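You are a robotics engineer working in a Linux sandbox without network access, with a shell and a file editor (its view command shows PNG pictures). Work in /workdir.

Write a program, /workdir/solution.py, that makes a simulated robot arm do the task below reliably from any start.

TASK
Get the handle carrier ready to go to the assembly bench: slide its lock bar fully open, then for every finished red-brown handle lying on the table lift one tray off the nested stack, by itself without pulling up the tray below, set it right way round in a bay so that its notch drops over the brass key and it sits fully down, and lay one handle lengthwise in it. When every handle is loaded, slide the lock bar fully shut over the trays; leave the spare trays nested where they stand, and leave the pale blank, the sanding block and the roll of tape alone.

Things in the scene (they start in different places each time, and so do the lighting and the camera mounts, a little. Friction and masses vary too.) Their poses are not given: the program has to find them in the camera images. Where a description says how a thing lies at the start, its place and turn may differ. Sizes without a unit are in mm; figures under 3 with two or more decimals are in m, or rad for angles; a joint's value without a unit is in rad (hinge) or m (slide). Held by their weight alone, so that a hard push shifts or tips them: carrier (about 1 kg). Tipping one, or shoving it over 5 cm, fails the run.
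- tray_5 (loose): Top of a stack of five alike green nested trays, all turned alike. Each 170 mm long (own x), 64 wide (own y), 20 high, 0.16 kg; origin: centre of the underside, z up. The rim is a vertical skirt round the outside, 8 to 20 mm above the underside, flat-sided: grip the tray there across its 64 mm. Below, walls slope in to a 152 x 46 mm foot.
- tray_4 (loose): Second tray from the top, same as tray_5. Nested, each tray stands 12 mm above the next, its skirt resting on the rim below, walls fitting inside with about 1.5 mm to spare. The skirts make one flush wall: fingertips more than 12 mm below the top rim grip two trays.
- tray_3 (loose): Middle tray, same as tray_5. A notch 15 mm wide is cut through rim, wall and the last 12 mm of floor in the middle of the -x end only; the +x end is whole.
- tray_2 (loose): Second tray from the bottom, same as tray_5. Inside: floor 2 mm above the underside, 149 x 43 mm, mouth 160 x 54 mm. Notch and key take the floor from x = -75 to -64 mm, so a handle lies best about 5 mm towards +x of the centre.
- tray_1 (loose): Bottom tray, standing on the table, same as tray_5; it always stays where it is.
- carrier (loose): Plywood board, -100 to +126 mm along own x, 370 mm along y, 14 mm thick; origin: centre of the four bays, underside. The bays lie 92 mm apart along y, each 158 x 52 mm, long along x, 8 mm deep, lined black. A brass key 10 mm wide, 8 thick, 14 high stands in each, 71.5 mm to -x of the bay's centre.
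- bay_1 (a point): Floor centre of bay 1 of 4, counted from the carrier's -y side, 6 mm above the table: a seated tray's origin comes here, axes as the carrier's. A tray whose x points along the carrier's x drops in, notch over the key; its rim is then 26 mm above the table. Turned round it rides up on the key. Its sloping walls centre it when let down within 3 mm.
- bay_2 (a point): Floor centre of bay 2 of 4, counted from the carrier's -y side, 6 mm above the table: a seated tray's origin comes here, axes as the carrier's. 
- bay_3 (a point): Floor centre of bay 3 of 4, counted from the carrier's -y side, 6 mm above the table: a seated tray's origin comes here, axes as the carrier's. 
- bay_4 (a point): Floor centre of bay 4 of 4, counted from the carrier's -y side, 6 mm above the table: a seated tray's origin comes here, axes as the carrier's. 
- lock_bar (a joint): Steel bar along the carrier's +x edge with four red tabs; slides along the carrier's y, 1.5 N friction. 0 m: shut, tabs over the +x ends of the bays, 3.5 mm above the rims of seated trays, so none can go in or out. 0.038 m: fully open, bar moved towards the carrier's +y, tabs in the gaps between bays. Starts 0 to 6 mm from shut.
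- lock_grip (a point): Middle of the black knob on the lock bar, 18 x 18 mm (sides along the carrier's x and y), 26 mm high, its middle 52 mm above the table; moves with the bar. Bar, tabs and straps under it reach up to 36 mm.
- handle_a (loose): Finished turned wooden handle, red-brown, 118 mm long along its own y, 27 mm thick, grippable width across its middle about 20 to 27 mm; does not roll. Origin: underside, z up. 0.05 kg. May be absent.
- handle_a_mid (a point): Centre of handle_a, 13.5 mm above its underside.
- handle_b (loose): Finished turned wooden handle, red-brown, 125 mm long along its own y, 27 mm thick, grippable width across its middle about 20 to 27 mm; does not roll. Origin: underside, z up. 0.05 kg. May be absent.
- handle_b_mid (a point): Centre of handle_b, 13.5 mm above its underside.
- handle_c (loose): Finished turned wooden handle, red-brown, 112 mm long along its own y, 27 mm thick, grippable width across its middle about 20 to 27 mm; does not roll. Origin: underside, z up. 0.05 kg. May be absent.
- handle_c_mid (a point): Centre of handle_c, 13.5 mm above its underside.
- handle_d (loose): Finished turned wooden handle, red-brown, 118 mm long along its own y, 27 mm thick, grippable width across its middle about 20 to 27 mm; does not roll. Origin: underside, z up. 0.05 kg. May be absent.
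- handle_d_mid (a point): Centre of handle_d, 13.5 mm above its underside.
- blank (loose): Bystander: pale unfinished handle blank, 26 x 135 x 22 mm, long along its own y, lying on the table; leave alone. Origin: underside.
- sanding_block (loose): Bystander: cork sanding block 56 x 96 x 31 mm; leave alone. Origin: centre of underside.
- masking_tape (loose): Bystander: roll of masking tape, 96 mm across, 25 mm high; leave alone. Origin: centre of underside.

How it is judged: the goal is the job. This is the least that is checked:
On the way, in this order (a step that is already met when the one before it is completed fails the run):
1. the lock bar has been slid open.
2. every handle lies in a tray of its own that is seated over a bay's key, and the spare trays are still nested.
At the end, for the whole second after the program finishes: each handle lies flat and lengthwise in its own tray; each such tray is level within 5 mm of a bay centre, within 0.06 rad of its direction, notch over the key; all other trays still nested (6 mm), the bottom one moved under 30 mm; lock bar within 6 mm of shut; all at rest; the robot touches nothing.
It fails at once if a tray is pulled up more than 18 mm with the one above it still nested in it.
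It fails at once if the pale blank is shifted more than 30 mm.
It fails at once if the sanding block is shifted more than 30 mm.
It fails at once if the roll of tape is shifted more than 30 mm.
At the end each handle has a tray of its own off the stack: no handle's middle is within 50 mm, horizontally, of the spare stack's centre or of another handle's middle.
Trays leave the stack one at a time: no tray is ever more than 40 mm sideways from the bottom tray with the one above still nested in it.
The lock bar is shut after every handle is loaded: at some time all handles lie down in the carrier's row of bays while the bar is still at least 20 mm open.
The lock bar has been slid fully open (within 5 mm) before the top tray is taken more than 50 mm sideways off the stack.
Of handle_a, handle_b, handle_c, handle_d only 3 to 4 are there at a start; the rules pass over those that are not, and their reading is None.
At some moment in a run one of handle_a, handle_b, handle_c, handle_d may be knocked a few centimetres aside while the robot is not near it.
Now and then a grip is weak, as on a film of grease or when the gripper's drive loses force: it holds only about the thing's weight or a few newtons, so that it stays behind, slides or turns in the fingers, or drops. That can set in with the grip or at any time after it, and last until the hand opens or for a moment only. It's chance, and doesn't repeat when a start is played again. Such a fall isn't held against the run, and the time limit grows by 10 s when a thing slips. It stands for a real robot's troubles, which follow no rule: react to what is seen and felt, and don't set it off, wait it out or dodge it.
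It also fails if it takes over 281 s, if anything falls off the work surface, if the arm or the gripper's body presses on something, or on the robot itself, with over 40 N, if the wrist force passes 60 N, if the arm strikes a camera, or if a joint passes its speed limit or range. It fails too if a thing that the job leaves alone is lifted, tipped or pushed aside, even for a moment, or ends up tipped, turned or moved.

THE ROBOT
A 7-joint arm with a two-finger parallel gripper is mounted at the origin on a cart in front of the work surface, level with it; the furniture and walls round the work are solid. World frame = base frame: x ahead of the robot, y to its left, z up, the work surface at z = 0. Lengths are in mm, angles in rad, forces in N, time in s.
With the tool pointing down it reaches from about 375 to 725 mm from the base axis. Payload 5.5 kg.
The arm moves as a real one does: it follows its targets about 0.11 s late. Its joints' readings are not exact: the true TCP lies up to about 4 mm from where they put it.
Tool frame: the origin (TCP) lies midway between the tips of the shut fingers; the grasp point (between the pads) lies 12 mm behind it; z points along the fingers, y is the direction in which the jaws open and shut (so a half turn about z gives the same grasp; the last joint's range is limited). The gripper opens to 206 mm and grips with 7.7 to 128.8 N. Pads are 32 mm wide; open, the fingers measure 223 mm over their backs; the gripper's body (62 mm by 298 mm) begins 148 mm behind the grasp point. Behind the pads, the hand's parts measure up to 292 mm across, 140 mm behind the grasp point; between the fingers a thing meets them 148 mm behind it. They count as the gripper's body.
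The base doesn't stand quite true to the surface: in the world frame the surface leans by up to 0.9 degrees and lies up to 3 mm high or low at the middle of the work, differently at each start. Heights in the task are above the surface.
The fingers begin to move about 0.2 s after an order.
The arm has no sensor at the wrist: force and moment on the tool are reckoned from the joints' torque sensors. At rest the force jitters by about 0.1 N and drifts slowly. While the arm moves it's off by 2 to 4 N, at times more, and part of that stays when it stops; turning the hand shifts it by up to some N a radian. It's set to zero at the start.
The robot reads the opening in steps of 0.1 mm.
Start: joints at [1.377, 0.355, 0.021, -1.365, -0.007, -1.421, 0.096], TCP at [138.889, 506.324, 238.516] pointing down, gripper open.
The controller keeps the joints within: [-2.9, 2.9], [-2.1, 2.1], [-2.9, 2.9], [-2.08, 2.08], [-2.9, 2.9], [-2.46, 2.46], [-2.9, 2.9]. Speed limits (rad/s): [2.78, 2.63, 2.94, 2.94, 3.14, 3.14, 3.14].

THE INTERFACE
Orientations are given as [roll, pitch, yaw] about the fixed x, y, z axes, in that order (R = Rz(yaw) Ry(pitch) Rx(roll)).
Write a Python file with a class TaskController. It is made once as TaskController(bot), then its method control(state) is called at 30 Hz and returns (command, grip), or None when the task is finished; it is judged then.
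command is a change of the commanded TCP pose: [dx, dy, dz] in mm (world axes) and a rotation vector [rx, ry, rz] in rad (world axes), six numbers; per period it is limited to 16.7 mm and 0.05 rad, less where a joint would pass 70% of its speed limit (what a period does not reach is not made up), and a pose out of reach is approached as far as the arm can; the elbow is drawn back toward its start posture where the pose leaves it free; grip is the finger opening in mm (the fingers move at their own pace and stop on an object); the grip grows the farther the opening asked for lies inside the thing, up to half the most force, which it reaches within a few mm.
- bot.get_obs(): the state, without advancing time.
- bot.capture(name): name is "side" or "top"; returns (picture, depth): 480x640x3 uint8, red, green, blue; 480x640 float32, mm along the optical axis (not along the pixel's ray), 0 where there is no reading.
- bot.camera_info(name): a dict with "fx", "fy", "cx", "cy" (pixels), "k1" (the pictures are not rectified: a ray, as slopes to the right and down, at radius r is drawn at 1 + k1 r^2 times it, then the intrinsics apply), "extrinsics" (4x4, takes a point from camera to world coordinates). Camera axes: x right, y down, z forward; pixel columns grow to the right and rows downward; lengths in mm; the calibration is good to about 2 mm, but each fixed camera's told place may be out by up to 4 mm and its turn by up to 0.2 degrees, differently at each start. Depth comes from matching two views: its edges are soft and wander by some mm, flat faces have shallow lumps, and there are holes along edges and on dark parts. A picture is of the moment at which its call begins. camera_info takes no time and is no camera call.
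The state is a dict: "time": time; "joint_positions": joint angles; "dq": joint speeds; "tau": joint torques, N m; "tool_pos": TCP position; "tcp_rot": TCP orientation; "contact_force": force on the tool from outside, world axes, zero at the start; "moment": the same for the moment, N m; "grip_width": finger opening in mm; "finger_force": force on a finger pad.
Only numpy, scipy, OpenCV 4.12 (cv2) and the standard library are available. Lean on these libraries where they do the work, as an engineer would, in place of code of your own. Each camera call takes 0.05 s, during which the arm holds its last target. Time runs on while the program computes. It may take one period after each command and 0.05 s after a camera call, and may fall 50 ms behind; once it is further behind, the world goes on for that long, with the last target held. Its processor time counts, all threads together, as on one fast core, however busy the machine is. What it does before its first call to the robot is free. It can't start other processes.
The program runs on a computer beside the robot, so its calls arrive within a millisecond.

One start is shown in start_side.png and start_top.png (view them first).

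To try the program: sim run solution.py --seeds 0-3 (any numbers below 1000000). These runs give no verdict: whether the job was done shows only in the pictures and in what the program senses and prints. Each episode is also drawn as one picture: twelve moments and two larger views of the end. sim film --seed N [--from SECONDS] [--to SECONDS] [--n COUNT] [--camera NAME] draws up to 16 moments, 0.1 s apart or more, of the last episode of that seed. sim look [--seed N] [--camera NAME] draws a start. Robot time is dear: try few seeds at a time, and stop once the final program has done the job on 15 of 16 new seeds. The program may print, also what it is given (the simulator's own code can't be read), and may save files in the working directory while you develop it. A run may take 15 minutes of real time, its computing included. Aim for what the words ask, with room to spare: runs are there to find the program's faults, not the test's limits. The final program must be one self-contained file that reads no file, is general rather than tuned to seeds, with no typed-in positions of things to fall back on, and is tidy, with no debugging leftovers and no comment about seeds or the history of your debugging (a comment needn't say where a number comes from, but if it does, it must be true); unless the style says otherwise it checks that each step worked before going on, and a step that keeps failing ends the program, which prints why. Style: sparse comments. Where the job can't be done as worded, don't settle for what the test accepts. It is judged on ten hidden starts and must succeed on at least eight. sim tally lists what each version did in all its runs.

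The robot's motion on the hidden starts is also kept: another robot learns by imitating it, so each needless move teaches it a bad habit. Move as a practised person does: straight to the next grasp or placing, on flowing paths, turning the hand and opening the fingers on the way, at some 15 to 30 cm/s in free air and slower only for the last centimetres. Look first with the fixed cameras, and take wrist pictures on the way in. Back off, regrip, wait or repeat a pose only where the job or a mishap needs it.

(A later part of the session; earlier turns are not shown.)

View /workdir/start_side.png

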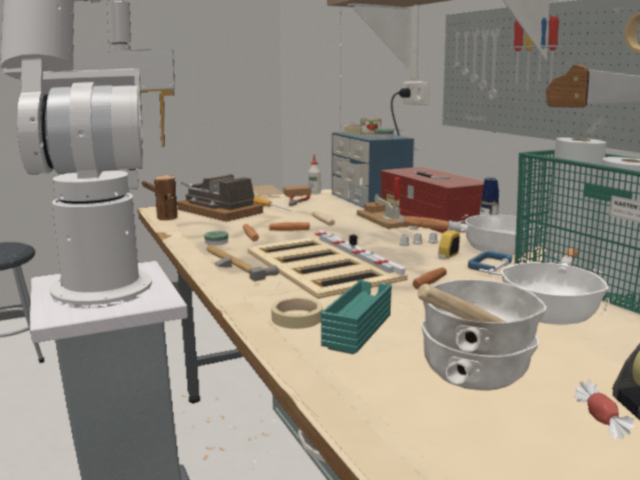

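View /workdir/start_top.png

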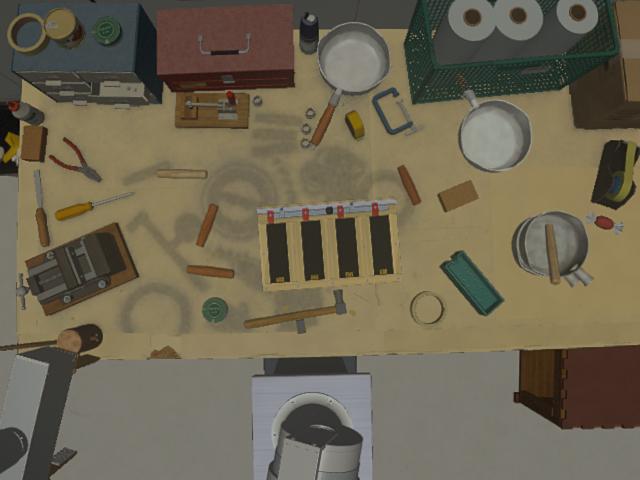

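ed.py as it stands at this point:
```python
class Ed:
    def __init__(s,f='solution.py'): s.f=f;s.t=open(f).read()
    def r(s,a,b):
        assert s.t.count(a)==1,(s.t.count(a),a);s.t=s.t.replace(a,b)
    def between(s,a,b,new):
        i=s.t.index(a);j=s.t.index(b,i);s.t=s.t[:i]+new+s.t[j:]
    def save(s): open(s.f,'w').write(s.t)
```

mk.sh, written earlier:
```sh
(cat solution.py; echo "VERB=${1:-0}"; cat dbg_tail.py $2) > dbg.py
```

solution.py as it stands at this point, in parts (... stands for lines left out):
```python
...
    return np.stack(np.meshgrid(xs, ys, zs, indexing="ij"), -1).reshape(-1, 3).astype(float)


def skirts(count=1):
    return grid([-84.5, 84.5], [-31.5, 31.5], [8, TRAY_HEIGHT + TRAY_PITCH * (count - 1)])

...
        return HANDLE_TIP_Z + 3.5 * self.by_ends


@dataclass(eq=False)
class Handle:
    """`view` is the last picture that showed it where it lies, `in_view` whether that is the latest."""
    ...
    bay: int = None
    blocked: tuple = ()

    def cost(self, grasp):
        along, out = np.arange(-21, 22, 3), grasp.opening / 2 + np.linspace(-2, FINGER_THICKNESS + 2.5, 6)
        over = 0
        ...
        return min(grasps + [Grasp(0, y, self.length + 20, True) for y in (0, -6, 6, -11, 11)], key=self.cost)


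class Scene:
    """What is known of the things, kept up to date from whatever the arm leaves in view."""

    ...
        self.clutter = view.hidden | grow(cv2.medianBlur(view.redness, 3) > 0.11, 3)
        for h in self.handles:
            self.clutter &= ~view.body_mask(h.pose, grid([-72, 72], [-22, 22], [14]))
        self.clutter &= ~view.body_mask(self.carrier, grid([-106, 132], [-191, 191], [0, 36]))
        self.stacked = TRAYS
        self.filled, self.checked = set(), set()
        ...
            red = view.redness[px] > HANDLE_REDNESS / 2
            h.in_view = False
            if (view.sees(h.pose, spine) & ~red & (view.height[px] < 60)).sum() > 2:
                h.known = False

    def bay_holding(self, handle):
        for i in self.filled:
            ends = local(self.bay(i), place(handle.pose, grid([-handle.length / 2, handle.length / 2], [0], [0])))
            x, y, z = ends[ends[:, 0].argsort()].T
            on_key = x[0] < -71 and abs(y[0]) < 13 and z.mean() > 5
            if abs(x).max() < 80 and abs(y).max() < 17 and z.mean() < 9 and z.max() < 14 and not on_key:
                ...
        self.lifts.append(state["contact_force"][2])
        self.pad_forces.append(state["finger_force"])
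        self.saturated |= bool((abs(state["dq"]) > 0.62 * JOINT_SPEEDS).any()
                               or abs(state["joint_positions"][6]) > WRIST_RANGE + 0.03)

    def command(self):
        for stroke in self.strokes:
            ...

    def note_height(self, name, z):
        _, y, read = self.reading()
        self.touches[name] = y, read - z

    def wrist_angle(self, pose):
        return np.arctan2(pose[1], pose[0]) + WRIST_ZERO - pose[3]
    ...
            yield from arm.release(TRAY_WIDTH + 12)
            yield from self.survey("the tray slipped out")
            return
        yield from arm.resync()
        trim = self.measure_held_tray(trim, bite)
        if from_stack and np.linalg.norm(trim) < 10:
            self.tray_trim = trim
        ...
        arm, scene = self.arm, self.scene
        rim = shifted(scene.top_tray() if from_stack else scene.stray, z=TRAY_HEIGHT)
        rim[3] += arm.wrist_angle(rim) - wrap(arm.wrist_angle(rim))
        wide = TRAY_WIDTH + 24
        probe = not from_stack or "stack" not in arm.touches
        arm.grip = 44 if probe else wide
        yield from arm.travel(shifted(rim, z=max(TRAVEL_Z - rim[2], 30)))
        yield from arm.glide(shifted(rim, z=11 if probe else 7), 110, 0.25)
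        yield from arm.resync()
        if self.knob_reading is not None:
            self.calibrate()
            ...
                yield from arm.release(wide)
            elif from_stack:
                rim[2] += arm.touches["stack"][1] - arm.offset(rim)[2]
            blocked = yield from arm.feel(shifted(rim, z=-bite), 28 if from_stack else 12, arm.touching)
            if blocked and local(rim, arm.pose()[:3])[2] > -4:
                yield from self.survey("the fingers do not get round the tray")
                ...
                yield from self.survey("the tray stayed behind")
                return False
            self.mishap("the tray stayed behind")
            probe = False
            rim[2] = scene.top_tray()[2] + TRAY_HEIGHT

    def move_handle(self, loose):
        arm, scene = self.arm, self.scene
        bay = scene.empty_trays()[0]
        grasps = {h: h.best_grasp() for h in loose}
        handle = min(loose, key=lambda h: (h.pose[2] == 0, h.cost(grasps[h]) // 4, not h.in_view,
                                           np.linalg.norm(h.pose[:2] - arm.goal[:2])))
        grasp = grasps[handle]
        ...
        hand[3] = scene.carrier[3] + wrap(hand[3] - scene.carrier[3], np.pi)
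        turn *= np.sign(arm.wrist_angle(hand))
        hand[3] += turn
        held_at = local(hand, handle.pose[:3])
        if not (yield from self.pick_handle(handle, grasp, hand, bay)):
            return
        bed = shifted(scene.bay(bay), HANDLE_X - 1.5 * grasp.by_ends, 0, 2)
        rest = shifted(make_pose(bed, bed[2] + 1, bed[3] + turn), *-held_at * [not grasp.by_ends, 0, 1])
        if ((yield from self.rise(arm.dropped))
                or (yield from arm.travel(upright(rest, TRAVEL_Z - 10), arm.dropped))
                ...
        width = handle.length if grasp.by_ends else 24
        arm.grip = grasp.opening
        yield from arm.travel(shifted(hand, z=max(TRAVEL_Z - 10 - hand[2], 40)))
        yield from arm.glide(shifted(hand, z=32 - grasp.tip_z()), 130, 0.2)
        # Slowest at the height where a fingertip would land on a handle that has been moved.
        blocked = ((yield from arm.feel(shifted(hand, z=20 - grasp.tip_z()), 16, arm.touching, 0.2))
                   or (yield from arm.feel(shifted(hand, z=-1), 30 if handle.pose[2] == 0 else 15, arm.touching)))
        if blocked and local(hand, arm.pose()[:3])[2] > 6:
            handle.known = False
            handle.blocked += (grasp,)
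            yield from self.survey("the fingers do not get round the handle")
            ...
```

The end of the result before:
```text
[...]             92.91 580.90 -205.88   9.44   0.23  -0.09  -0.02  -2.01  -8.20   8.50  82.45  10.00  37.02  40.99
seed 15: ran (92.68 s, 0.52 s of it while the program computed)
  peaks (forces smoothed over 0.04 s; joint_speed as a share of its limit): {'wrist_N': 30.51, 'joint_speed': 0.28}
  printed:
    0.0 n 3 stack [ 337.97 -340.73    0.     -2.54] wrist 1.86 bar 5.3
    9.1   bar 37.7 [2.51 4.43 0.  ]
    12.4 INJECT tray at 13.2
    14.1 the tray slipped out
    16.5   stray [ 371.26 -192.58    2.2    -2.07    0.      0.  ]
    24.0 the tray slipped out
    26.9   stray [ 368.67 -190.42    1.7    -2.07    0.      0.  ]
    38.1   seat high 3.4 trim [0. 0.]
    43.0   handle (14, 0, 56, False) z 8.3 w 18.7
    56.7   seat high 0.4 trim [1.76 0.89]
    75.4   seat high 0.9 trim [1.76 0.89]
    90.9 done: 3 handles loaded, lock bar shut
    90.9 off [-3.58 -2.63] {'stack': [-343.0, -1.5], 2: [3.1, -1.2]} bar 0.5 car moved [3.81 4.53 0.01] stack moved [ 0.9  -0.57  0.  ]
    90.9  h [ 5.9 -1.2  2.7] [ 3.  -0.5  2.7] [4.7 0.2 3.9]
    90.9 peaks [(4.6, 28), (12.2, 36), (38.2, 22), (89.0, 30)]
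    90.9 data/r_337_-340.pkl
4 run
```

```bash
cd /workdir; python3 - <<'E'
from ed import Ed
e=Ed()
e.between("    def cost(self","class Scene",'''    def cost(self, grasp, carrier):
        along, out = np.arange(-21, 22, 3), grasp.opening / 2 + np.linspace(-2, FINGER_THICKNESS + 3, 6)
        over = 0
        for s in (-1, 1):
            spot = grid(s * out, along, [0]) if grasp.by_ends else grid(along, s * out, [0])
            pts = place(self.pose, spot + [grasp.x, grasp.y, grasp.tip_z()])
            on_board = (abs(local(carrier, pts) - BOARD.mean(0)) < np.ptp(BOARD, axis=0) / 2)[:, :2].all(1)
            below = np.maximum(self.view.obstacles[self.view.pixels(pts + 6 * UP)], 14 * on_board)
            over = max(over, np.percentile(below - pts[:, 2], 96))
        awkward = 7 if grasp.by_ends else 0.1 * (abs(grasp.x) + 56 - grasp.opening)
        failures = sum((g.x, g.y, g.by_ends) == (grasp.x, grasp.y, grasp.by_ends) for g in self.blocked)
        return over + min(2 * over, 8) + awkward + 15 * failures

    def best_grasp(self, carrier):
        if self.cost(PLAIN_GRASP, carrier) < 2:
            return PLAIN_GRASP
        grasps = [Grasp(x, 0, opening) for x in (0, -14, 14, -28, 28, -40, 40, -50, 50) for opening in (56, 46, 37)]
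        grasps += [Grasp(0, y, self.length + 20, True) for y in (0, -6, 6, -11, 11)]
        return min(grasps, key=lambda g: self.cost(g, carrier))


''')
e.r("@dataclass(eq=False)","PLAIN_GRASP = Grasp(0, 0, 56)\n\n\n@dataclass(eq=False)")
e.r("def skirts(","BOARD = grid([-100, 126], [-185, 185], [0, 36])\n\n\ndef skirts(")
e.r("~view.body_mask(self.carrier, grid([-106, 132], [-191, 191], [0, 36]))","~grow(view.body_mask(self.carrier, BOARD), 5)")
e.r("h.best_grasp() for","h.best_grasp(scene.carrier) for");e.r("h.cost(grasps[h]) //","h.cost(grasps[h], scene.carrier) //")
e.between("        # Slowest at the height","        if blocked and local(hand",'''        # Slowest at the height where a fingertip would land on a handle that has been moved.
        speeds = (15, 21) if grasp == PLAIN_GRASP and handle.pose[2] == 0 else (12, 12)
        blocked = ((yield from arm.feel(shifted(hand, z=20 - grasp.tip_z()), speeds[0], arm.touching, 0.2))
                   or (yield from arm.feel(shifted(hand, z=-1), speeds[1], arm.touching)))
''')
e.r("z=32 - grasp.tip_z()), 130, 0.2","z=32 - grasp.tip_z()), 130, 0.25")
e.r('''        held_at = local(hand, handle.pose[:3])
        if not (yield from self.pick_handle(handle, grasp, hand, bay)):
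            return
''','''        held_at = local(hand, handle.pose[:3]) * [not grasp.by_ends, 0, 1]
        if not (yield from self.pick_handle(handle, grasp, hand, bay)):
            return
        held_at[2] -= max(local(hand, arm.pose()[:3])[2], 0)
''')
e.r("*-held_at * [not grasp.by_ends, 0, 1])","*-held_at)")
e.r('''        self.touches[name] = y, read - z
''','''        # A tray may have slid in the fingers, so a later touch may correct the first only a little.
        known = self.offset(self.target)[2]
        self.touches[name] = y, np.clip(read - z, known - 2, known + 2) if self.touches else read - z
''')
e.r('''        wide = TRAY_WIDTH + 24
        probe = not from_stack or "stack" not in arm.touches
''','''        probe = not from_stack or "stack" not in arm.touches
        wide, speed = TRAY_WIDTH + (24 if probe else 18), 28 if from_stack else 12
''')
e.r("-bite), 28 if from_stack else 12,","-bite), speed,")
e.r("            probe = False\n","            probe, speed = False, 12\n")
e.r('''                h.known = False

''','''                h.known = False
        for i in self.filled:
            for extra in sorted((h for h in self.handles if h.bay == i and h.known), key=lambda h: h.pose[2])[1:]:
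                extra.bay, extra.known = None, extra.view is not None

''')
e.r('''> WRIST_RANGE + 0.03)''','''> WRIST_RANGE + 0.03
                               or not 370 < np.hypot(*self.target[:2]) < 730)''')
e.r("        # Slowest at the height","        yield from arm.resync()\n        # Slowest at the height")
e.save()
E
sh mk.sh 0 inj.py; sim run dbg.py --seeds 14,16,17,18 | grep -v drawn; sim tally | tail -12
```

```bash
cd /workdir; sed -n '/^class Arm/,$p' solution.py; awk 'length>120' solution.py; wc -l solution.py
```

```text
seed 14: ran (125.04 s, 0.57 s of it while the program computed)
  peaks (forces smoothed over 0.04 s; joint_speed as a share of its limit): {'wrist_N': 30.75, 'joint_speed': 0.51}
  printed:
    0.0 n 4 stack [ 457.46 -302.13    0.      1.27] wrist -1.75 bar 4.6
    8.6   bar 37.1 [1.02 7.09 0.01]
    12.3 INJECT tray at 14.5
    15.4 the tray slipped out
    17.6   stray [565.75 143.49   9.06   0.12   0.01  -0.06]
    27.0   seat high -0.3 trim [0. 0.]
    33.0 INJECT handle at 34.6
    35.2 the handle slipped out
    42.0   handle (-14, 0, 37, False) z 8.6 w 18.7
    42.0 INJECT handle at 44.0
    44.5 the handle slipped out
    55.6   seat high -0.2 trim [-3.37  0.13]
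    61.3   handle (28, 0, 56, False) z 7.7 w 18.7
    69.8 INJECT tray at 72.4
    72.7   seat high 21.8 trim [-2.41  0.57]
    72.7 the tray did not go fully down
    91.5   seat high 0.9 trim [-2.41  0.57]
    94.3 the fingers do not get round the handle
    97.4   handle (0, 0, 56, False) z 141.0 w 56.0
    101.5 the fingers do not get round the handle
    104.7   handle (0, 11, np.float64(142.70437700132888), True) z 140.4 w 142.7
    108.8 the fingers do not get round the handle
    111.9   handle (0, 6, np.float64(142.47985526375535), True) z 140.4 w 142.5
    116.0 the fingers do not get round the handle
    119.1   handle (0, 0, np.float64(142.51981188189177), True) z 140.5 w 142.5
    123.2 the fingers do not get round the handle
    123.2 giving up: again and again, the fingers do not get round the handle
    123.2 off [ 0.65 -5.28] {'stack': [-307.1, -5.2], 2: [46.7, -5.3]} bar 36.8 car moved [0.35 7.95 0.01] stack moved [ 1.87 -1.03  0.03]
    123.2  h [ 6.6 -0.6 -6. ] [ 6.4 -0.8  2.7] [-6.2 10.2 -6. ]
    123.2 peaks [(4.5, 28), (6.1, 24), (21.1, 27), (27.1, 25), (55.8, 29), (94.5, 33)]
    123.2 data/r_457_-302.pkl
seed 16: ran (150.17 s, 0.77 s of it while the program computed)
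  peaks (forces smoothed over 0.04 s; joint_speed as a share of its limit): {'wrist_N': 26.83, 'joint_speed': 0.56}
  printed:
    0.1 n 4 stack [ 511.97 -426.47    0.      2.8 ] wrist 2.90 bar 2.0
    11.2   bar 37.3 [ 0.4 -0.3 -0. ]
    21.5   seat high 2.6 trim [-1.49 -0.12]
    26.0 INJECT handle at 26.9
    27.5 the handle slipped out
    44.3 INJECT tray at 45.8
    46.7 the tray slipped out
    52.5   stray [ 510.2  -322.66   31.16   -2.94    0.      0.  ]
    67.0   seat high 0.7 trim [-1.49 -0.12]
    72.1 INJECT handle at 72.4
    73.0 the handle slipped out
    98.2   seat high 0.5 trim [-1.49 -0.12]
    103.6   handle (0, 0, 37, False) z 7.4 w 27.0
    114.7 INJECT tray at 116.0
    116.9 the tray slipped out
    120.0   stray [ 509.79 -389.33   20.49    3.09    0.      0.04]
    132.9   seat high 1.3 trim [-1.49 -0.12]
    137.8   handle (0, 0, 56, False) z 6.7 w 27.0
    148.2 done: 4 handles loaded, lock bar shut
    148.2 off [1.3  3.19] {'stack': [-421.8, -6.3], 3: [119.4, -4.3]} bar 0.6 car moved [-0.19 -1.71  0.  ] stack moved [0.19 2.87 0.01]
    148.2  h [ 5.1 -0.3 -6. ] [ 4.6 -0.2 -6. ] [ 1.9 -0.1  4.9] [6.  2.  2.7]
    148.2 peaks [(4.5, 26), (90.9, 28), (114.5, 30), (146.3, 23)]
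    148.2 data/r_511_-426.pkl
seed 17: ran (124.07 s, 0.72 s of it while the program computed)
  peaks (forces smoothed over 0.04 s; joint_speed as a share of its limit): {'wrist_N': 36.81, 'joint_speed': 0.39}
  printed:
    0.1 n 4 stack [ 363.   -375.61    0.     -2.89] wrist 2.20 bar 0.6
    9.7   bar 37.4 [1.9  3.13 0.  ]
    18.3   seat high -0.3 trim [-3.31 -0.17]
    32.7 INJECT tray at 33.0
    33.9 the tray slipped out
    46.6   seat high 1.0 trim [-3.31 -0.17]
    51.5 INJECT handle at 53.7
    54.4 the handle did not go fully down
    66.5   seat high 1.2 trim [-3.31 -0.17]
    80.5 INJECT tray at 82.4
    83.3 the tray slipped out
    86.0   stray [ 475.79 -290.62    9.79   -1.11    0.07    0.04]
    97.0   seat high 2.7 trim [-3.31 -0.17]
    102.6 INJECT handle at 104.6
    105.2 the handle slipped out
    107.5   raised [576.05 -74.69  15.49   3.1    0.     0.  ]
    112.1   handle (14, 0, 37, False) z 24.5 w 28.8
           112.03 564.37 -75.51  24.05  -0.05   0.26   0.39  -3.40  -0.97   2.26  17.30  10.00  37.02   6.24
           112.06 564.37 -75.51  24.51  -0.05   0.28   0.28  -3.85  -0.68  -3.29  15.77  10.00  36.06   7.43
           112.09 564.37 -75.51  24.97  -0.05   0.31  -0.25  -4.25   0.84  -1.32  18.91  10.00  31.57  24.71
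           112.12 564.37 -75.51  25.46  -0.05   0.33  -0.92  -4.46   2.26  -0.36  50.06  10.00  28.78  64.76
    122.1 done: 4 handles loaded, lock bar shut
    122.1 off [ 2.31 -1.46] {'stack': [-376.7, -3.4], 3: [61.9, -3.6]} bar -1.0 car moved [ 1.21  2.83 -0.  ] stack moved [ 0.13 -0.01  0.01]
    122.1  h [ 4.   1.2 -6. ] [5.5 2.9 2.5] [6.1 1.5 3.9] [ 7.4 -5.   2.8]
    122.1 peaks [(4.8, 27), (13.0, 32), (112.1, 50), (120.0, 22)]
    122.1 data/r_363_-375.pkl
seed 18: ran (97.8 s, 0.4 s of it while the program computed)
  peaks (forces smoothed over 0.04 s; joint_speed as a share of its limit): {'wrist_N': 54.08, 'joint_speed': 0.28}
  printed:
    0.1 n 4 stack [ 355.57 -339.2     0.      3.12] wrist 2.51 bar 5.4
    9.6   bar 37.7 [4.14 7.01 0.  ]
    12.9 INJECT tray at 14.6
    15.6 the tray slipped out
    17.3   stray [530.04 -29.97  14.64  -0.77  -0.12   0.04]
            23.07 527.90 -33.79  27.32  -0.77  -0.37   0.33   0.31   3.11  -0.69   1.45  58.00  62.27  68.68
            23.11 527.91 -33.76  27.54  -0.77  -0.35   0.33   0.12   5.51   0.13   3.82  58.00  61.63  73.62
            23.14 527.93 -33.70  28.10  -0.77  -0.42   0.28  -0.43   5.27  -0.27   2.61  58.00  61.42  72.95
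            23.18 527.97 -33.58  29.03  -0.77  -0.38   0.18  -1.27   0.84   9.34  49.56  58.00  60.88  32.02
    24.2 the tray slipped out
    26.6   stray [527.32 -29.11  13.86  -0.75   0.     0.  ]
    37.0   seat high -1.1 trim [0. 0.]
    43.4   handle (14, 0, 46, False) z 7.7 w 18.7
    53.5 INJECT tray at 54.1
    55.0 the tray slipped out
    57.7   stray [ 359.5  -262.5     0.23    3.1     0.      0.  ]
            62.11 356.90 -267.84  17.22  -3.18   0.66   0.23   2.56   1.39  -2.52   1.34  44.00  43.98   0.00
            62.14 356.90 -267.84  21.33  -3.18   0.60   0.24  -2.02   1.67  -1.85   5.20  44.00  43.98   2.10
            62.17 356.90 -267.84  21.46  -3.18   0.60   0.24  -2.49   0.97   1.55  37.83  44.00  43.98  18.71
            62.21 356.90 -267.84  21.77  -3.18   0.59   0.19  -2.87   2.22   6.63  46.93  44.00  43.98  22.76
    62.8 the fingers do not get round the tray
    66.1   stray [ 358.87 -263.42    0.09    3.11    0.      0.  ]
    71.2 the fingers do not get round the tray
    74.4   stray [ 357.83 -263.93    0.41    3.11    0.      0.01]
    79.5 the fingers do not get round the tray
    82.8   stray [ 357.41 -264.5     0.      3.11    0.      0.  ]
            87.19 354.81 -269.84  17.00  -3.17   0.76   0.20   2.69   1.82  -3.43   0.99  44.00  43.98   0.00
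            87.22 354.81 -269.84  21.29  -3.17   0.73   0.20  -2.02   1.91  -2.83   6.52  44.00  43.98   3.00
            87.26 354.81 -269.84  21.41  -3.17   0.73   0.19  -2.46   1.36   1.18  38.40  44.00  43.98  19.24
            87.29 354.81 -269.84  21.72  -3.17   0.71   0.15  -2.83   2.59   6.43  47.02  44.00  43.98  23.11
    87.9 the fingers do not get round the tray
    91.2   stray [ 356.63 -265.48    0.04    3.1     0.      0.  ]
    96.2 the fingers do not get round the tray
    96.2 giving up: again and again, the fingers do not get round the tray
    96.2 off [-2.6  -5.34] {'stack': [-344.1, -0.1]} bar 37.7 car moved [4.12 7.04 0.  ] stack moved [-0.35 -0.25  0.  ]
    96.2  h [4.3 0.6 4.2]
    96.2 peaks [(4.6, 27), (23.2, 60), (37.1, 25), (62.2, 47), (70.6, 33), (78.9, 23), (87.3, 47), (95.6, 30)]
    96.2 data/r_355_-339.pkl
4 run
version 7, dbg.py: 2 runs, on seeds 3-4; peak wrist force 60 N, highest fall 1 mm, largest shift of a thing to be left alone 2 mm
version 8, dbg.py: 2 runs, on seeds 3-4; peak wrist force 58 N, highest fall 1 mm, largest shift of a thing to be left alone 2 mm
version 9, exp.py: 2 runs, on seeds 4-5; peak wrist force 46 N, highest fall 0 mm, largest shift of a thing to be left alone 0 mm
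version 10, dbg.py: 6 runs, on seeds 4-9; peak wrist force 34 N, highest fall 1 mm, largest shift of a thing to be left alone 11 mm
version 11, exp.py: 24 runs, on seeds 20-43; peak wrist force 0 N, highest fall 0 mm, largest shift of a thing to be left alone 0 mm
version 12, dbg.py: 4 runs, on seeds 10-13; peak wrist force 66 N, highest fall 53 mm, largest shift of a thing to be left alone 1 mm
version 13, dump.py: 48 runs, on seeds 44-91; peak wrist force 0 N, highest fall 0 mm, largest shift of a thing to be left alone 0 mm
version 14, dbg.py: 5 runs, on seeds 20,26,32,41,71; peak wrist force 60 N, highest fall 2 mm, largest shift of a thing to be left alone 2 mm
version 15, dbg.py: 1 runs, on seeds 71; peak wrist force 28 N, highest fall 0 mm, largest shift of a thing to be left alone 0 mm
version 16, dbg.py: 4 runs, on seeds 10-11,14-15; peak wrist force 61 N, highest fall 54 mm, largest shift of a thing to be left alone 22 mm
version 17, dbg.py: 4 runs, on seeds 14,16-18; peak wrist force 54 N, highest fall 65 mm, largest shift of a thing to be left alone 30 mm
The program as it stands hasn't run.
```

```text
class Arm:
    """Moves the fingertips in the table frame. Methods that take time are generators."""

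    def __init__(self, state, tilt, origin):
        self.state, self.tilt, self.origin = state, tilt, origin
        self.grip = state["grip_width"]
        self.strokes, self.pace, self.saturated = [], 1.0, False
        self.lifts, self.pad_forces = deque([0.0], 14), deque([0.0], 2)
        self.offset_xy, self.touches = np.zeros(2), {}
        self.sent = np.array(state["tool_pos"], float), Rotation.from_euler("xyz", state["tcp_rot"])
        rot = tilt.T @ self.sent[1].as_matrix()
        self.target = np.r_[self.reading(), np.arctan2(rot[1, 0], rot[0, 0]), rot[1, 2], -rot[0, 2]]
        self.goal = self.target.copy()

    def sense(self, state):
        self.state = state
        self.lifts.append(state["contact_force"][2])
        self.pad_forces.append(state["finger_force"])
        self.saturated |= bool((abs(state["dq"]) > 0.62 * JOINT_SPEEDS).any()
                               or abs(state["joint_positions"][6]) > WRIST_RANGE + 0.03
                               or not 370 < np.hypot(*self.target[:2]) < 730)

    def command(self):
        for stroke in self.strokes:
            self.target = self.target + stroke.advance(DT * self.pace)
        self.strokes = [s for s in self.strokes if s.left() > 0]
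        pos = self.tilt @ self.target[:3] + self.origin
        rot = Rotation.from_matrix(self.tilt @ axes(self.target) * [1, -1, -1])
        step, turn = pos - self.sent[0], (rot * self.sent[1].inv()).as_rotvec()
        share = 1 / max(1, np.linalg.norm(step) / 16, np.linalg.norm(turn) / 0.049)
        self.sent = self.sent[0] + share * step, Rotation.from_rotvec(share * turn) * self.sent[1]
        return share * np.r_[step, turn], float(self.grip)

    def reading(self):
        return self.tilt.T @ (self.state["tool_pos"] - self.origin)

    def offset(self, pose):
        """What the joints read there, less what the camera sees."""
        if not self.touches:
            return np.r_[self.offset_xy, 0]
        y, dz = np.array(list(self.touches.values())).T
        slope = ((y - y.mean()) * dz).sum() / (((y - y.mean()) ** 2).sum() + 200 ** 2)
        return np.r_[self.offset_xy, dz.mean() + slope * (pose[1] - y.mean())]

    def pose(self):
        p = self.reading()
        return np.r_[p - self.offset(p), self.target[3:]]

    def heading_for(self):
        return np.r_[self.goal[:3] - self.offset(self.goal), self.goal[3:]]

    def note_height(self, name, z):
        _, y, read = self.reading()
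        # A tray may have slid in the fingers, so a later touch may correct the first only a little.
        known = self.offset(self.target)[2]
        self.touches[name] = y, np.clip(read - z, known - 2, known + 2) if self.touches else read - z

    def wrist_angle(self, pose):
        return np.arctan2(pose[1], pose[0]) + WRIST_ZERO - pose[3]

    def pressing(self, force):
        return self.lifts[-1] - np.median(list(self.lifts)[:7]) > force

    def landed(self):
        return self.pressing(5) or self.dropped()

    def touching(self):
        return self.state["finger_force"] > 0.2 or self.pressing(7)

    def dropped(self):
        return max(self.pad_forces) < 0.02

    def glide(self, pose, speed, blend=0.0, until=None, turn_rate=TURN_RATE, ramp=None):
        """Returns `blend` seconds before arriving, or with True as soon as `until` holds."""
        goal = np.r_[pose[:3] + self.offset(pose), pose[3:]]
        self.strokes.append(Stroke(goal - self.goal, speed, turn_rate, ramp))
        self.goal = goal
        while any(s.left() > blend for s in self.strokes):
            yield
            if until and until():
                return True
        return False

    def travel(self, pose, until=None, blend=0.4):
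        # Past the last joint's range the elbow has to swing, which takes more time.
        if max(abs(self.wrist_angle(p)) for p in (pose, self.goal)) > WRIST_RANGE:
            return (yield from self.glide(pose, FAST, blend, until, 1.1, 1.6))
        return (yield from self.glide(pose, FAST, blend, until))

    def feel(self, pose, speed, until, blend=0.0):
        """A slow move that stops dead on contact."""
        touched = yield from self.glide(pose, speed, blend, until)
        if touched:
            self.ease(2)
        return touched

    def ease(self, lift):
        """Stops, aiming a little higher so that the arm does not creep on downwards."""
        self.strokes = []
        self.target[2] = self.reading()[2] + lift
        self.goal = self.target.copy()

    def brake(self):
        for self.pace in np.linspace(0.9, 0.1, 9):
            yield
        self.strokes, self.pace, self.goal = [], 1.0, self.target.copy()

    def wait(self, seconds, until=None):
        for _ in range(round(seconds / DT)):
            if until and until():
                return True
            yield
        return False

    def resync(self):
        """Makes up for commands that the controller cut short at a joint's limit."""
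        if self.saturated:
            yield from self.wait(3, lambda: not self.strokes)
            yield from self.wait(0.8)
            self.sent = np.array(self.state["tool_pos"], float), Rotation.from_euler("xyz", self.state["tcp_rot"])
            self.saturated = False

    def close_on(self, width):
        """Waits for the fingers to shut; True if they hold something at least that wide."""
        yield from self.wait(1, lambda: self.state["finger_force"] > 30 or self.state["grip_width"] < self.grip + 2)
        return self.state["grip_width"] > width

    def release(self, opening):
        self.grip = opening
        yield from self.wait(0.8, lambda: self.state["grip_width"] > opening - 2.5)


class TaskController:
    def __init__(self, bot):
        self.bot, self.arm, self.scene = bot, None, None
        self.top, self.side = Camera(bot.camera_info("top")), Camera(bot.camera_info("side"))
        self.backdrop = self.home = self.sideways = self.knob_reading = None
        self.tray_trim = np.zeros(6)
        self.mishaps = Counter()
        self.steps = self.run()

    def control(self, state):
        if self.arm:
            self.arm.sense(state)
        try:
            next(self.steps)
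        except StopIteration:
            return None
        except Failure as reason:
            print(f"giving up: {reason}")
            return None
        return self.arm.command()

    def run(self):
        self.first_look()
        scene = self.scene
        while True:
            loose = [h for h in scene.handles if h.bay is None]
            if scene.loaded() and scene.bar > BAR_SLACK:
                yield from self.shut_bar()
            elif scene.loaded() and scene.all_known():
                print(f"done: {len(scene.handles)} handles loaded, lock bar shut")
                return
            elif not loose and not scene.tray_astray():
                yield from self.survey("the load cannot be confirmed")
            elif scene.bar < BAR_TRAVEL - BAR_SLACK:
                yield from self.open_bar()
            elif scene.tray_astray() and scene.stray is None:
                yield from self.survey("a tray is out of sight")
            elif scene.tray_astray() or not scene.empty_trays():
                yield from self.move_tray()
            elif any(h.known for h in loose):
                yield from self.move_handle([h for h in loose if h.known])
            else:
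                yield from self.survey("a handle is out of sight")

    def mishap(self, what):
        print(what)
        key = what, sum(h.bay is not None and h.known for h in self.scene.handles)
        self.mishaps[key] += 1
        if self.mishaps[key] > 4:
            raise Failure(f"again and again, {what}")

    def first_look(self):
        top = self.top
        self.backdrop = self.bot.capture("side")[0]
        picture, depth = self.bot.capture("top")
        tilt, origin = top.table_plane(depth)
        top.reframe(tilt, origin)
        view = View(top, picture, depth)
        top.depth_scale = view.scale(view.find_carrier())
        nearer = (1 - top.depth_scale) * top.pos[2] * UP
        top.reframe(np.eye(3), nearer)
        origin = origin + tilt @ nearer
        self.side.reframe(tilt, origin)
        self.scene = Scene(View(top, picture, depth))
        self.arm = Arm(self.bot.get_obs(), tilt, origin)
        self.home = self.arm.pose()

    def view(self, name):
        self.arm.state = self.bot.get_obs()
        return View(getattr(self, name), *self.bot.capture(name))

    def look(self):
        self.scene.update(self.view("top"))

    def survey(self, why):
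        """After a mishap, swings out of the top camera's way until everything is found again."""
        arm, scene = self.arm, self.scene
        self.mishap(why)
        scene.checked.clear()
        scene.stray = None
        yield from self.rise()
        last = np.arctan2(self.home[1], self.home[0])
        bearing = np.arctan2(arm.goal[1], arm.goal[0])
        while True:
            bearing = min(max(bearing + 0.6, 0.6), last)
            spot = np.hypot(*self.home[:2]) * np.array([np.cos(bearing), np.sin(bearing)])
            yaw = np.clip(arm.goal[3], bearing - 1.5, bearing + 1.5)
            yield from arm.travel(make_pose(spot, np.interp(bearing, [0.6, last], [140, self.home[2]]), yaw), blend=0)
            self.look()
            if scene.all_known() or bearing == last:
                return

    def rise(self, until=None):
        pose = self.arm.heading_for()
        return (yield from self.arm.glide(upright(pose, max(pose[2], TRAVEL_Z)), 200, 0.4, until))

    def reach_knob(self, opening):
        self.arm.grip = opening
        pose = shifted(self.scene.knob(), z=-4)
        yield from self.arm.travel(upright(pose, TRAVEL_Z))
        yield from self.arm.glide(pose, 70, 0.15)

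    def slide_knob(self, travel):
        """Grips the knob, slides it to its stop and lets go. Returns the joints' reading there."""
        arm = self.arm
        if not (yield from arm.wait(1.2, lambda: arm.state["finger_force"] > 2
                                    and arm.state["grip_width"] < KNOB_WIDTH + 0.3)):
            return None
        start, along = arm.reading(), np.sign(travel) * axes(arm.target)[:, 1]
        arm.target[2] = start[2]
        speed = 0.0
        for _ in range(round(8 / DT)):
            # The carrier slips about as easily as the bar does, unless it is pressed down.
            force, here = arm.state["contact_force"][2], arm.reading()
            to_go = abs(travel) + 1 - (here - start) @ along
            if to_go < 0:
                break
            wanted = np.interp(to_go, [4, 14], [15, 40]) * (force > HOLD_DOWN / 2)
            speed += np.clip(wanted - speed, -15, 5)
            arm.target[:3] += along * speed * DT + UP * np.clip(0.011 * (force - HOLD_DOWN), -0.4, 0.6)
            yield
        arm.target[:3] = arm.reading()
        arm.goal = arm.target.copy()
        arm.grip = KNOB_WIDTH + 22
        yield from arm.wait(0.5, lambda: arm.state["grip_width"] > KNOB_WIDTH + 1)
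        return arm.reading()

    def open_bar(self):
        arm, scene = self.arm, self.scene
        yield from self.reach_knob(KNOB_WIDTH + 36)
        arm.grip = KNOB_WIDTH - LIGHT_SQUEEZE
        yield
        if self.sideways is None:
            self.sight_fingers()
        self.knob_reading = yield from self.slide_knob(BAR_TRAVEL - scene.bar)
        if self.knob_reading is None:
            yield from self.survey("the fingers missed the knob")
            return
        scene.bar = BAR_TRAVEL
        yield from self.rise()

    def sight_fingers(self):
        """Lines the side camera up with the top one on the knob, and measures across its view how
        far the joints' reading lies from the fingers."""
        side, knob = self.side, self.scene.knob()[:3]
        across = np.cross(knob - side.pos, UP)
        across /= np.linalg.norm(across)

        def strip(img, centre, offsets, heights):
            return sample(img, side.project(centre + offsets[:, None] * across + heights[:, None, None] * UP))

        self.arm.state = self.bot.get_obs()
        change = cv2.absdiff(self.bot.capture("side")[0], self.backdrop).max(2)
        s = np.arange(-32, 33)
        red = strip(self.backdrop[..., 0], knob, s, s)
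        spots = [s[np.array(px)].mean(1) for px in blobs(red < 0.75 * red.min() + 0.25 * np.median(red), 120)]
        high, aside = min(spots, key=np.linalg.norm, default=(0, 0))
        side.pos = side.pos - aside * across - high * UP
        s = np.arange(-60, 61)
        cover = np.clip((strip(change, self.arm.reading(), s, np.arange(40, 130, 2)) - 10) / 12, 0, 1)
        self.sideways = across[:2], -np.average(s, weights=np.percentile(cover, 60, axis=0) + 1e-9)
        self.arm.offset_xy = self.sideways[0] * self.sideways[1]

    def calibrate(self):
        """Completes the offset between joints and top camera, from where the knob was left."""
        self.look()
        knob = self.scene.knob()
        across, sideways = self.sideways
        self.arm.offset_xy = np.linalg.solve([axes(knob)[:2, 1], across],
                                             [local(knob, self.knob_reading)[1], sideways])
        self.knob_reading = None

    def shut_bar(self):
        arm, scene = self.arm, self.scene
        yield from self.reach_knob(KNOB_WIDTH + 16)
        arm.grip = KNOB_WIDTH - LIGHT_SQUEEZE
        yield
        self.look()
        if not scene.loaded():
            yield from arm.wait(0.3)
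            yield from arm.release(KNOB_WIDTH + 16)
            yield from self.survey("the load is not right for shutting")
            return
        yield from self.slide_knob(-scene.bar)
        yield from self.rise()
        yield from arm.travel(shifted(arm.heading_for(), 15, 100, 20), blend=0)
        self.look()
        if scene.bar > BAR_SLACK:
            yield from self.survey("the lock bar did not shut")

    def move_tray(self):
        arm, scene = self.arm, self.scene
        from_stack = scene.stray is None
        bite = TRAY_BITE if from_stack else TRAY_BITE + 2
        if not (yield from self.pick_tray(from_stack, bite)):
            return
        # The farthest bay first, so that no tray is carried over a loaded one.
        bay = max(scene.empty_bays(), key=lambda i: np.linalg.norm(scene.bay(i)[:2] - scene.stack[:2]))
        seat = shifted(scene.bay(bay), z=TRAY_HEIGHT - bite)
        trim = self.tray_trim * from_stack
        if ((yield from self.rise(arm.dropped))
                or (yield from arm.travel(upright(seat + trim, TRAVEL_Z - 5), arm.dropped))
                or (yield from arm.glide(shifted(seat + trim, z=36), 110, 0.3, arm.dropped))
                or (yield from arm.glide(shifted(seat + trim, z=26), 33, 0.2, arm.dropped))):
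            yield from arm.brake()
            yield from arm.release(TRAY_WIDTH + 12)
            yield from self.survey("the tray slipped out")
            return
        yield from arm.resync()
        trim = self.measure_held_tray(trim, bite)
        if from_stack and np.linalg.norm(trim) < 10:
            self.tray_trim = trim
        down = yield from self.seat_tray(seat + trim)
        if down and from_stack and len(arm.touches) == 1 and arm.pressing(4):
            arm.note_height(bay, seat[2])
        scene.filled.add(bay)
        arm.grip = TRAY_WIDTH + 10
        yield
        self.look()
        yield from arm.release(arm.grip)
        yield from self.rise() if down else self.survey("the tray did not go fully down")

    def measure_held_tray(self, trim, bite):
        """The hand's pose less the held tray's, measured anew if the top camera sees a corner of it."""
        view = self.view("top")
        hand = shifted(self.arm.pose(), z=bite - TRAY_HEIGHT)
        tray, pts = view.fit_tray(hand - trim, 1, (5, 2, 1.5), 0.003)
        return hand - tray if min((abs(pts[:, 0]) > 84).sum(), (abs(pts[:, 1]) > 31).sum()) >= 5 else trim

    def seat_tray(self, seat):
        """Lowers the held tray; True if it goes fully down."""
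        arm = self.arm
        arm.grip = TRAY_WIDTH - LIGHT_SQUEEZE
        if (yield from arm.feel(shifted(seat, z=11), 30, arm.landed, 0.2)):
            return False
        free = np.median(arm.lifts)
        # The first tray is let down until it lands, which tells the bays' height for the others.
        first = len(arm.touches) < 2
        bottom, highest = shifted(seat, z=-6 if first else 0.5), seat[2] + (4.8 if first else 3.5)
        if not (yield from arm.feel(shifted(seat, z=2.5), 15, arm.landed, 0.2)):
            yield from arm.feel(bottom, 8, arm.landed)
        if arm.pose()[2] > highest and not arm.dropped():
            # A tray that has tipped in the fingers comes level under a light push.
            yield from arm.feel(bottom, 6, lambda: arm.lifts[-1] > free + 11 or arm.dropped())
        arm.ease(1.5)
        return arm.pose()[2] < highest and not arm.dropped()

    def pick_tray(self, from_stack, bite):
        arm, scene = self.arm, self.scene
        rim = shifted(scene.top_tray() if from_stack else scene.stray, z=TRAY_HEIGHT)
        rim[3] += arm.wrist_angle(rim) - wrap(arm.wrist_angle(rim))
        probe = not from_stack or "stack" not in arm.touches
        wide, speed = TRAY_WIDTH + (24 if probe else 18), 28 if from_stack else 12
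        arm.grip = 44 if probe else wide
        yield from arm.travel(shifted(rim, z=max(TRAVEL_Z - rim[2], 30)))
        yield from arm.glide(shifted(rim, z=11 if probe else 7), 110, 0.25)
        yield from arm.resync()
        if self.knob_reading is not None:
            self.calibrate()
            if scene.bar < BAR_TRAVEL - BAR_SLACK:
                self.mishap("the lock bar did not open fully")
                yield from self.rise()
                return False
            yield from arm.glide(shifted(rim, z=8), 20, 0.2)
        while True:
            if probe:
                # The cameras do not tell the rim's height well enough to take just one skirt.
                if not (yield from arm.feel(shifted(rim, z=-14), 11, arm.touching)):
                    yield from self.survey("the tray's rim is not where it was seen")
                    return False
                if from_stack and "stack" not in arm.touches:
                    arm.note_height("stack", rim[2])
                rim = shifted(rim, z=local(rim, arm.pose()[:3])[2])
                yield from arm.glide(shifted(rim, z=4 if from_stack else 7), 50, 0.25)
                yield from arm.release(wide)
            elif from_stack:
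                rim[2] += arm.touches["stack"][1] - arm.offset(rim)[2]
            blocked = yield from arm.feel(shifted(rim, z=-bite), speed, arm.touching)
            if blocked and local(rim, arm.pose()[:3])[2] > -4:
                yield from self.survey("the fingers do not get round the tray")
                return False
            arm.grip = TRAY_WIDTH - 6
            yield
            if from_stack:
                self.look()
            if scene.bar < BAR_TRAVEL - BAR_SLACK or (from_stack and scene.tray_astray()):
                self.mishap("the carrier is not ready for a tray")
                yield from arm.release(wide)
                yield from arm.wait(0.4)
                yield from self.rise()
                return False
            held = yield from arm.close_on(TRAY_WIDTH - 3)
            if held and not (yield from arm.glide(shifted(rim, z=12 - bite), 45, 0.15, arm.dropped)):
                scene.stacked -= from_stack
                scene.stray = None
                return True
            yield from arm.brake()
            yield from arm.release(wide)
            if not from_stack:
                yield from self.survey("the tray stayed behind")
                return False
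            self.mishap("the tray stayed behind")
            probe, speed = False, 12
            rim[2] = scene.top_tray()[2] + TRAY_HEIGHT

    def move_handle(self, loose):
        arm, scene = self.arm, self.scene
        bay = scene.empty_trays()[0]
        grasps = {h: h.best_grasp(scene.carrier) for h in loose}
        handle = min(loose, key=lambda h: (h.pose[2] == 0, h.cost(grasps[h], scene.carrier) // 4, not h.in_view,
                                           np.linalg.norm(h.pose[:2] - arm.goal[:2])))
        grasp = grasps[handle]
        # Either end of the handle may go first: take the way that turns the hand less.
        turn = np.pi / 2 * grasp.by_ends
        hand = shifted(handle.pose, grasp.x, grasp.y, grasp.tip_z())
        hand[3] = scene.carrier[3] + wrap(hand[3] - scene.carrier[3], np.pi)
        turn *= np.sign(arm.wrist_angle(hand))
        hand[3] += turn
        held_at = local(hand, handle.pose[:3]) * [not grasp.by_ends, 0, 1]
        if not (yield from self.pick_handle(handle, grasp, hand, bay)):
            return
        held_at[2] -= max(local(hand, arm.pose()[:3])[2], 0)
        bed = shifted(scene.bay(bay), HANDLE_X - 1.5 * grasp.by_ends, 0, 2)
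        rest = shifted(make_pose(bed, bed[2] + 1, bed[3] + turn), *-held_at)
        if ((yield from self.rise(arm.dropped))
                or (yield from arm.travel(upright(rest, TRAVEL_Z - 10), arm.dropped))
                or (yield from arm.glide(shifted(rest, z=30), 110, 0.25, arm.dropped))):
            yield from arm.brake()
            yield from self.survey("the handle slipped out")
            return
        if not grasp.by_ends:
            rest = shifted(rest, -self.handle_slide(handle, held_at[0]))
        # The opening read under a firm grip lies about a light squeeze inside the handle.
        arm.grip = arm.state["grip_width"] - (0.05 if arm.state["finger_force"] > 50 else LIGHT_SQUEEZE)
        for z, speed, blend in ((17, 45, 0.2), (6, 24, 0.2), (0, 14, 0)):
            if (yield from arm.feel(shifted(rest, z=z), speed, arm.landed, blend)):
                break
        if arm.pose()[2] > rest[2] + 7:
            yield from arm.release(max(arm.state["grip_width"], 24) + 4.5)
            yield from self.survey("the handle did not go fully down")
            return
        arm.ease(1.5)
        handle.pose, handle.bay, handle.known, handle.view = bed, bay, True, None
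        arm.grip = max(arm.state["grip_width"], 24) + 4.5
        yield
        self.look()
        yield from arm.release(arm.grip)
        yield from self.rise()

    def handle_slide(self, handle, expected):
        """How far the held handle has slid lengthwise, if the side camera shows it plainly."""
        view = self.view("side")
        red = view.valid & (view.redness > HANDLE_REDNESS + 0.04) & (view.redness < TAB_REDNESS)
        p = local(self.arm.pose(), view.cloud[red])
        x = p[(abs(p[:, 0]) < 120) & (abs(p[:, 1]) < 30) & (abs(p[:, 2] - 7) < 18), 0]
        if len(x) < 100:
            return 0.0
        low, high = np.percentile(x, [1.5, 98.5])
        slide = (low + high) / 2 - expected
        return slide if abs(high - low - handle.length) < 15 and abs(slide) > 14 else 0.0

    def pick_handle(self, handle, grasp, hand, bay):
        arm, scene = self.arm, self.scene
        width = handle.length if grasp.by_ends else 24
        arm.grip = grasp.opening
        yield from arm.travel(shifted(hand, z=max(TRAVEL_Z - 10 - hand[2], 40)))
        yield from arm.glide(shifted(hand, z=32 - grasp.tip_z()), 130, 0.25)
        yield from arm.resync()
        # Slowest at the height where a fingertip would land on a handle that has been moved.
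        speeds = (15, 21) if grasp == PLAIN_GRASP and handle.pose[2] == 0 else (12, 12)
        blocked = ((yield from arm.feel(shifted(hand, z=20 - grasp.tip_z()), speeds[0], arm.touching, 0.2))
                   or (yield from arm.feel(shifted(hand, z=-1), speeds[1], arm.touching)))
        if blocked and local(hand, arm.pose()[:3])[2] > 6:
            handle.known = False
            handle.blocked += (grasp,)
            yield from self.survey("the fingers do not get round the handle")
            return False
        # Pads that shut on a turned handle press it into the table, unless the hand is already rising.
        arm.grip = width - 14
        yield from arm.glide(shifted(arm.heading_for(), z=6), 14, 1)
        yield from arm.wait(0.1)
        self.look()
        handle.known = False
        if (yield from arm.close_on(width - 9)) and bay in scene.filled:
            return True
        yield from arm.release(grasp.opening)
        yield from self.survey("the handle was missed" if bay in scene.filled else "the tray is not ready")
        return False
                   key=lambda p: np.percentile(self.on(self.redness, p, grid([88, 94, 100], range(-150, 170), [33])), 93))
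1147 solution.py
```

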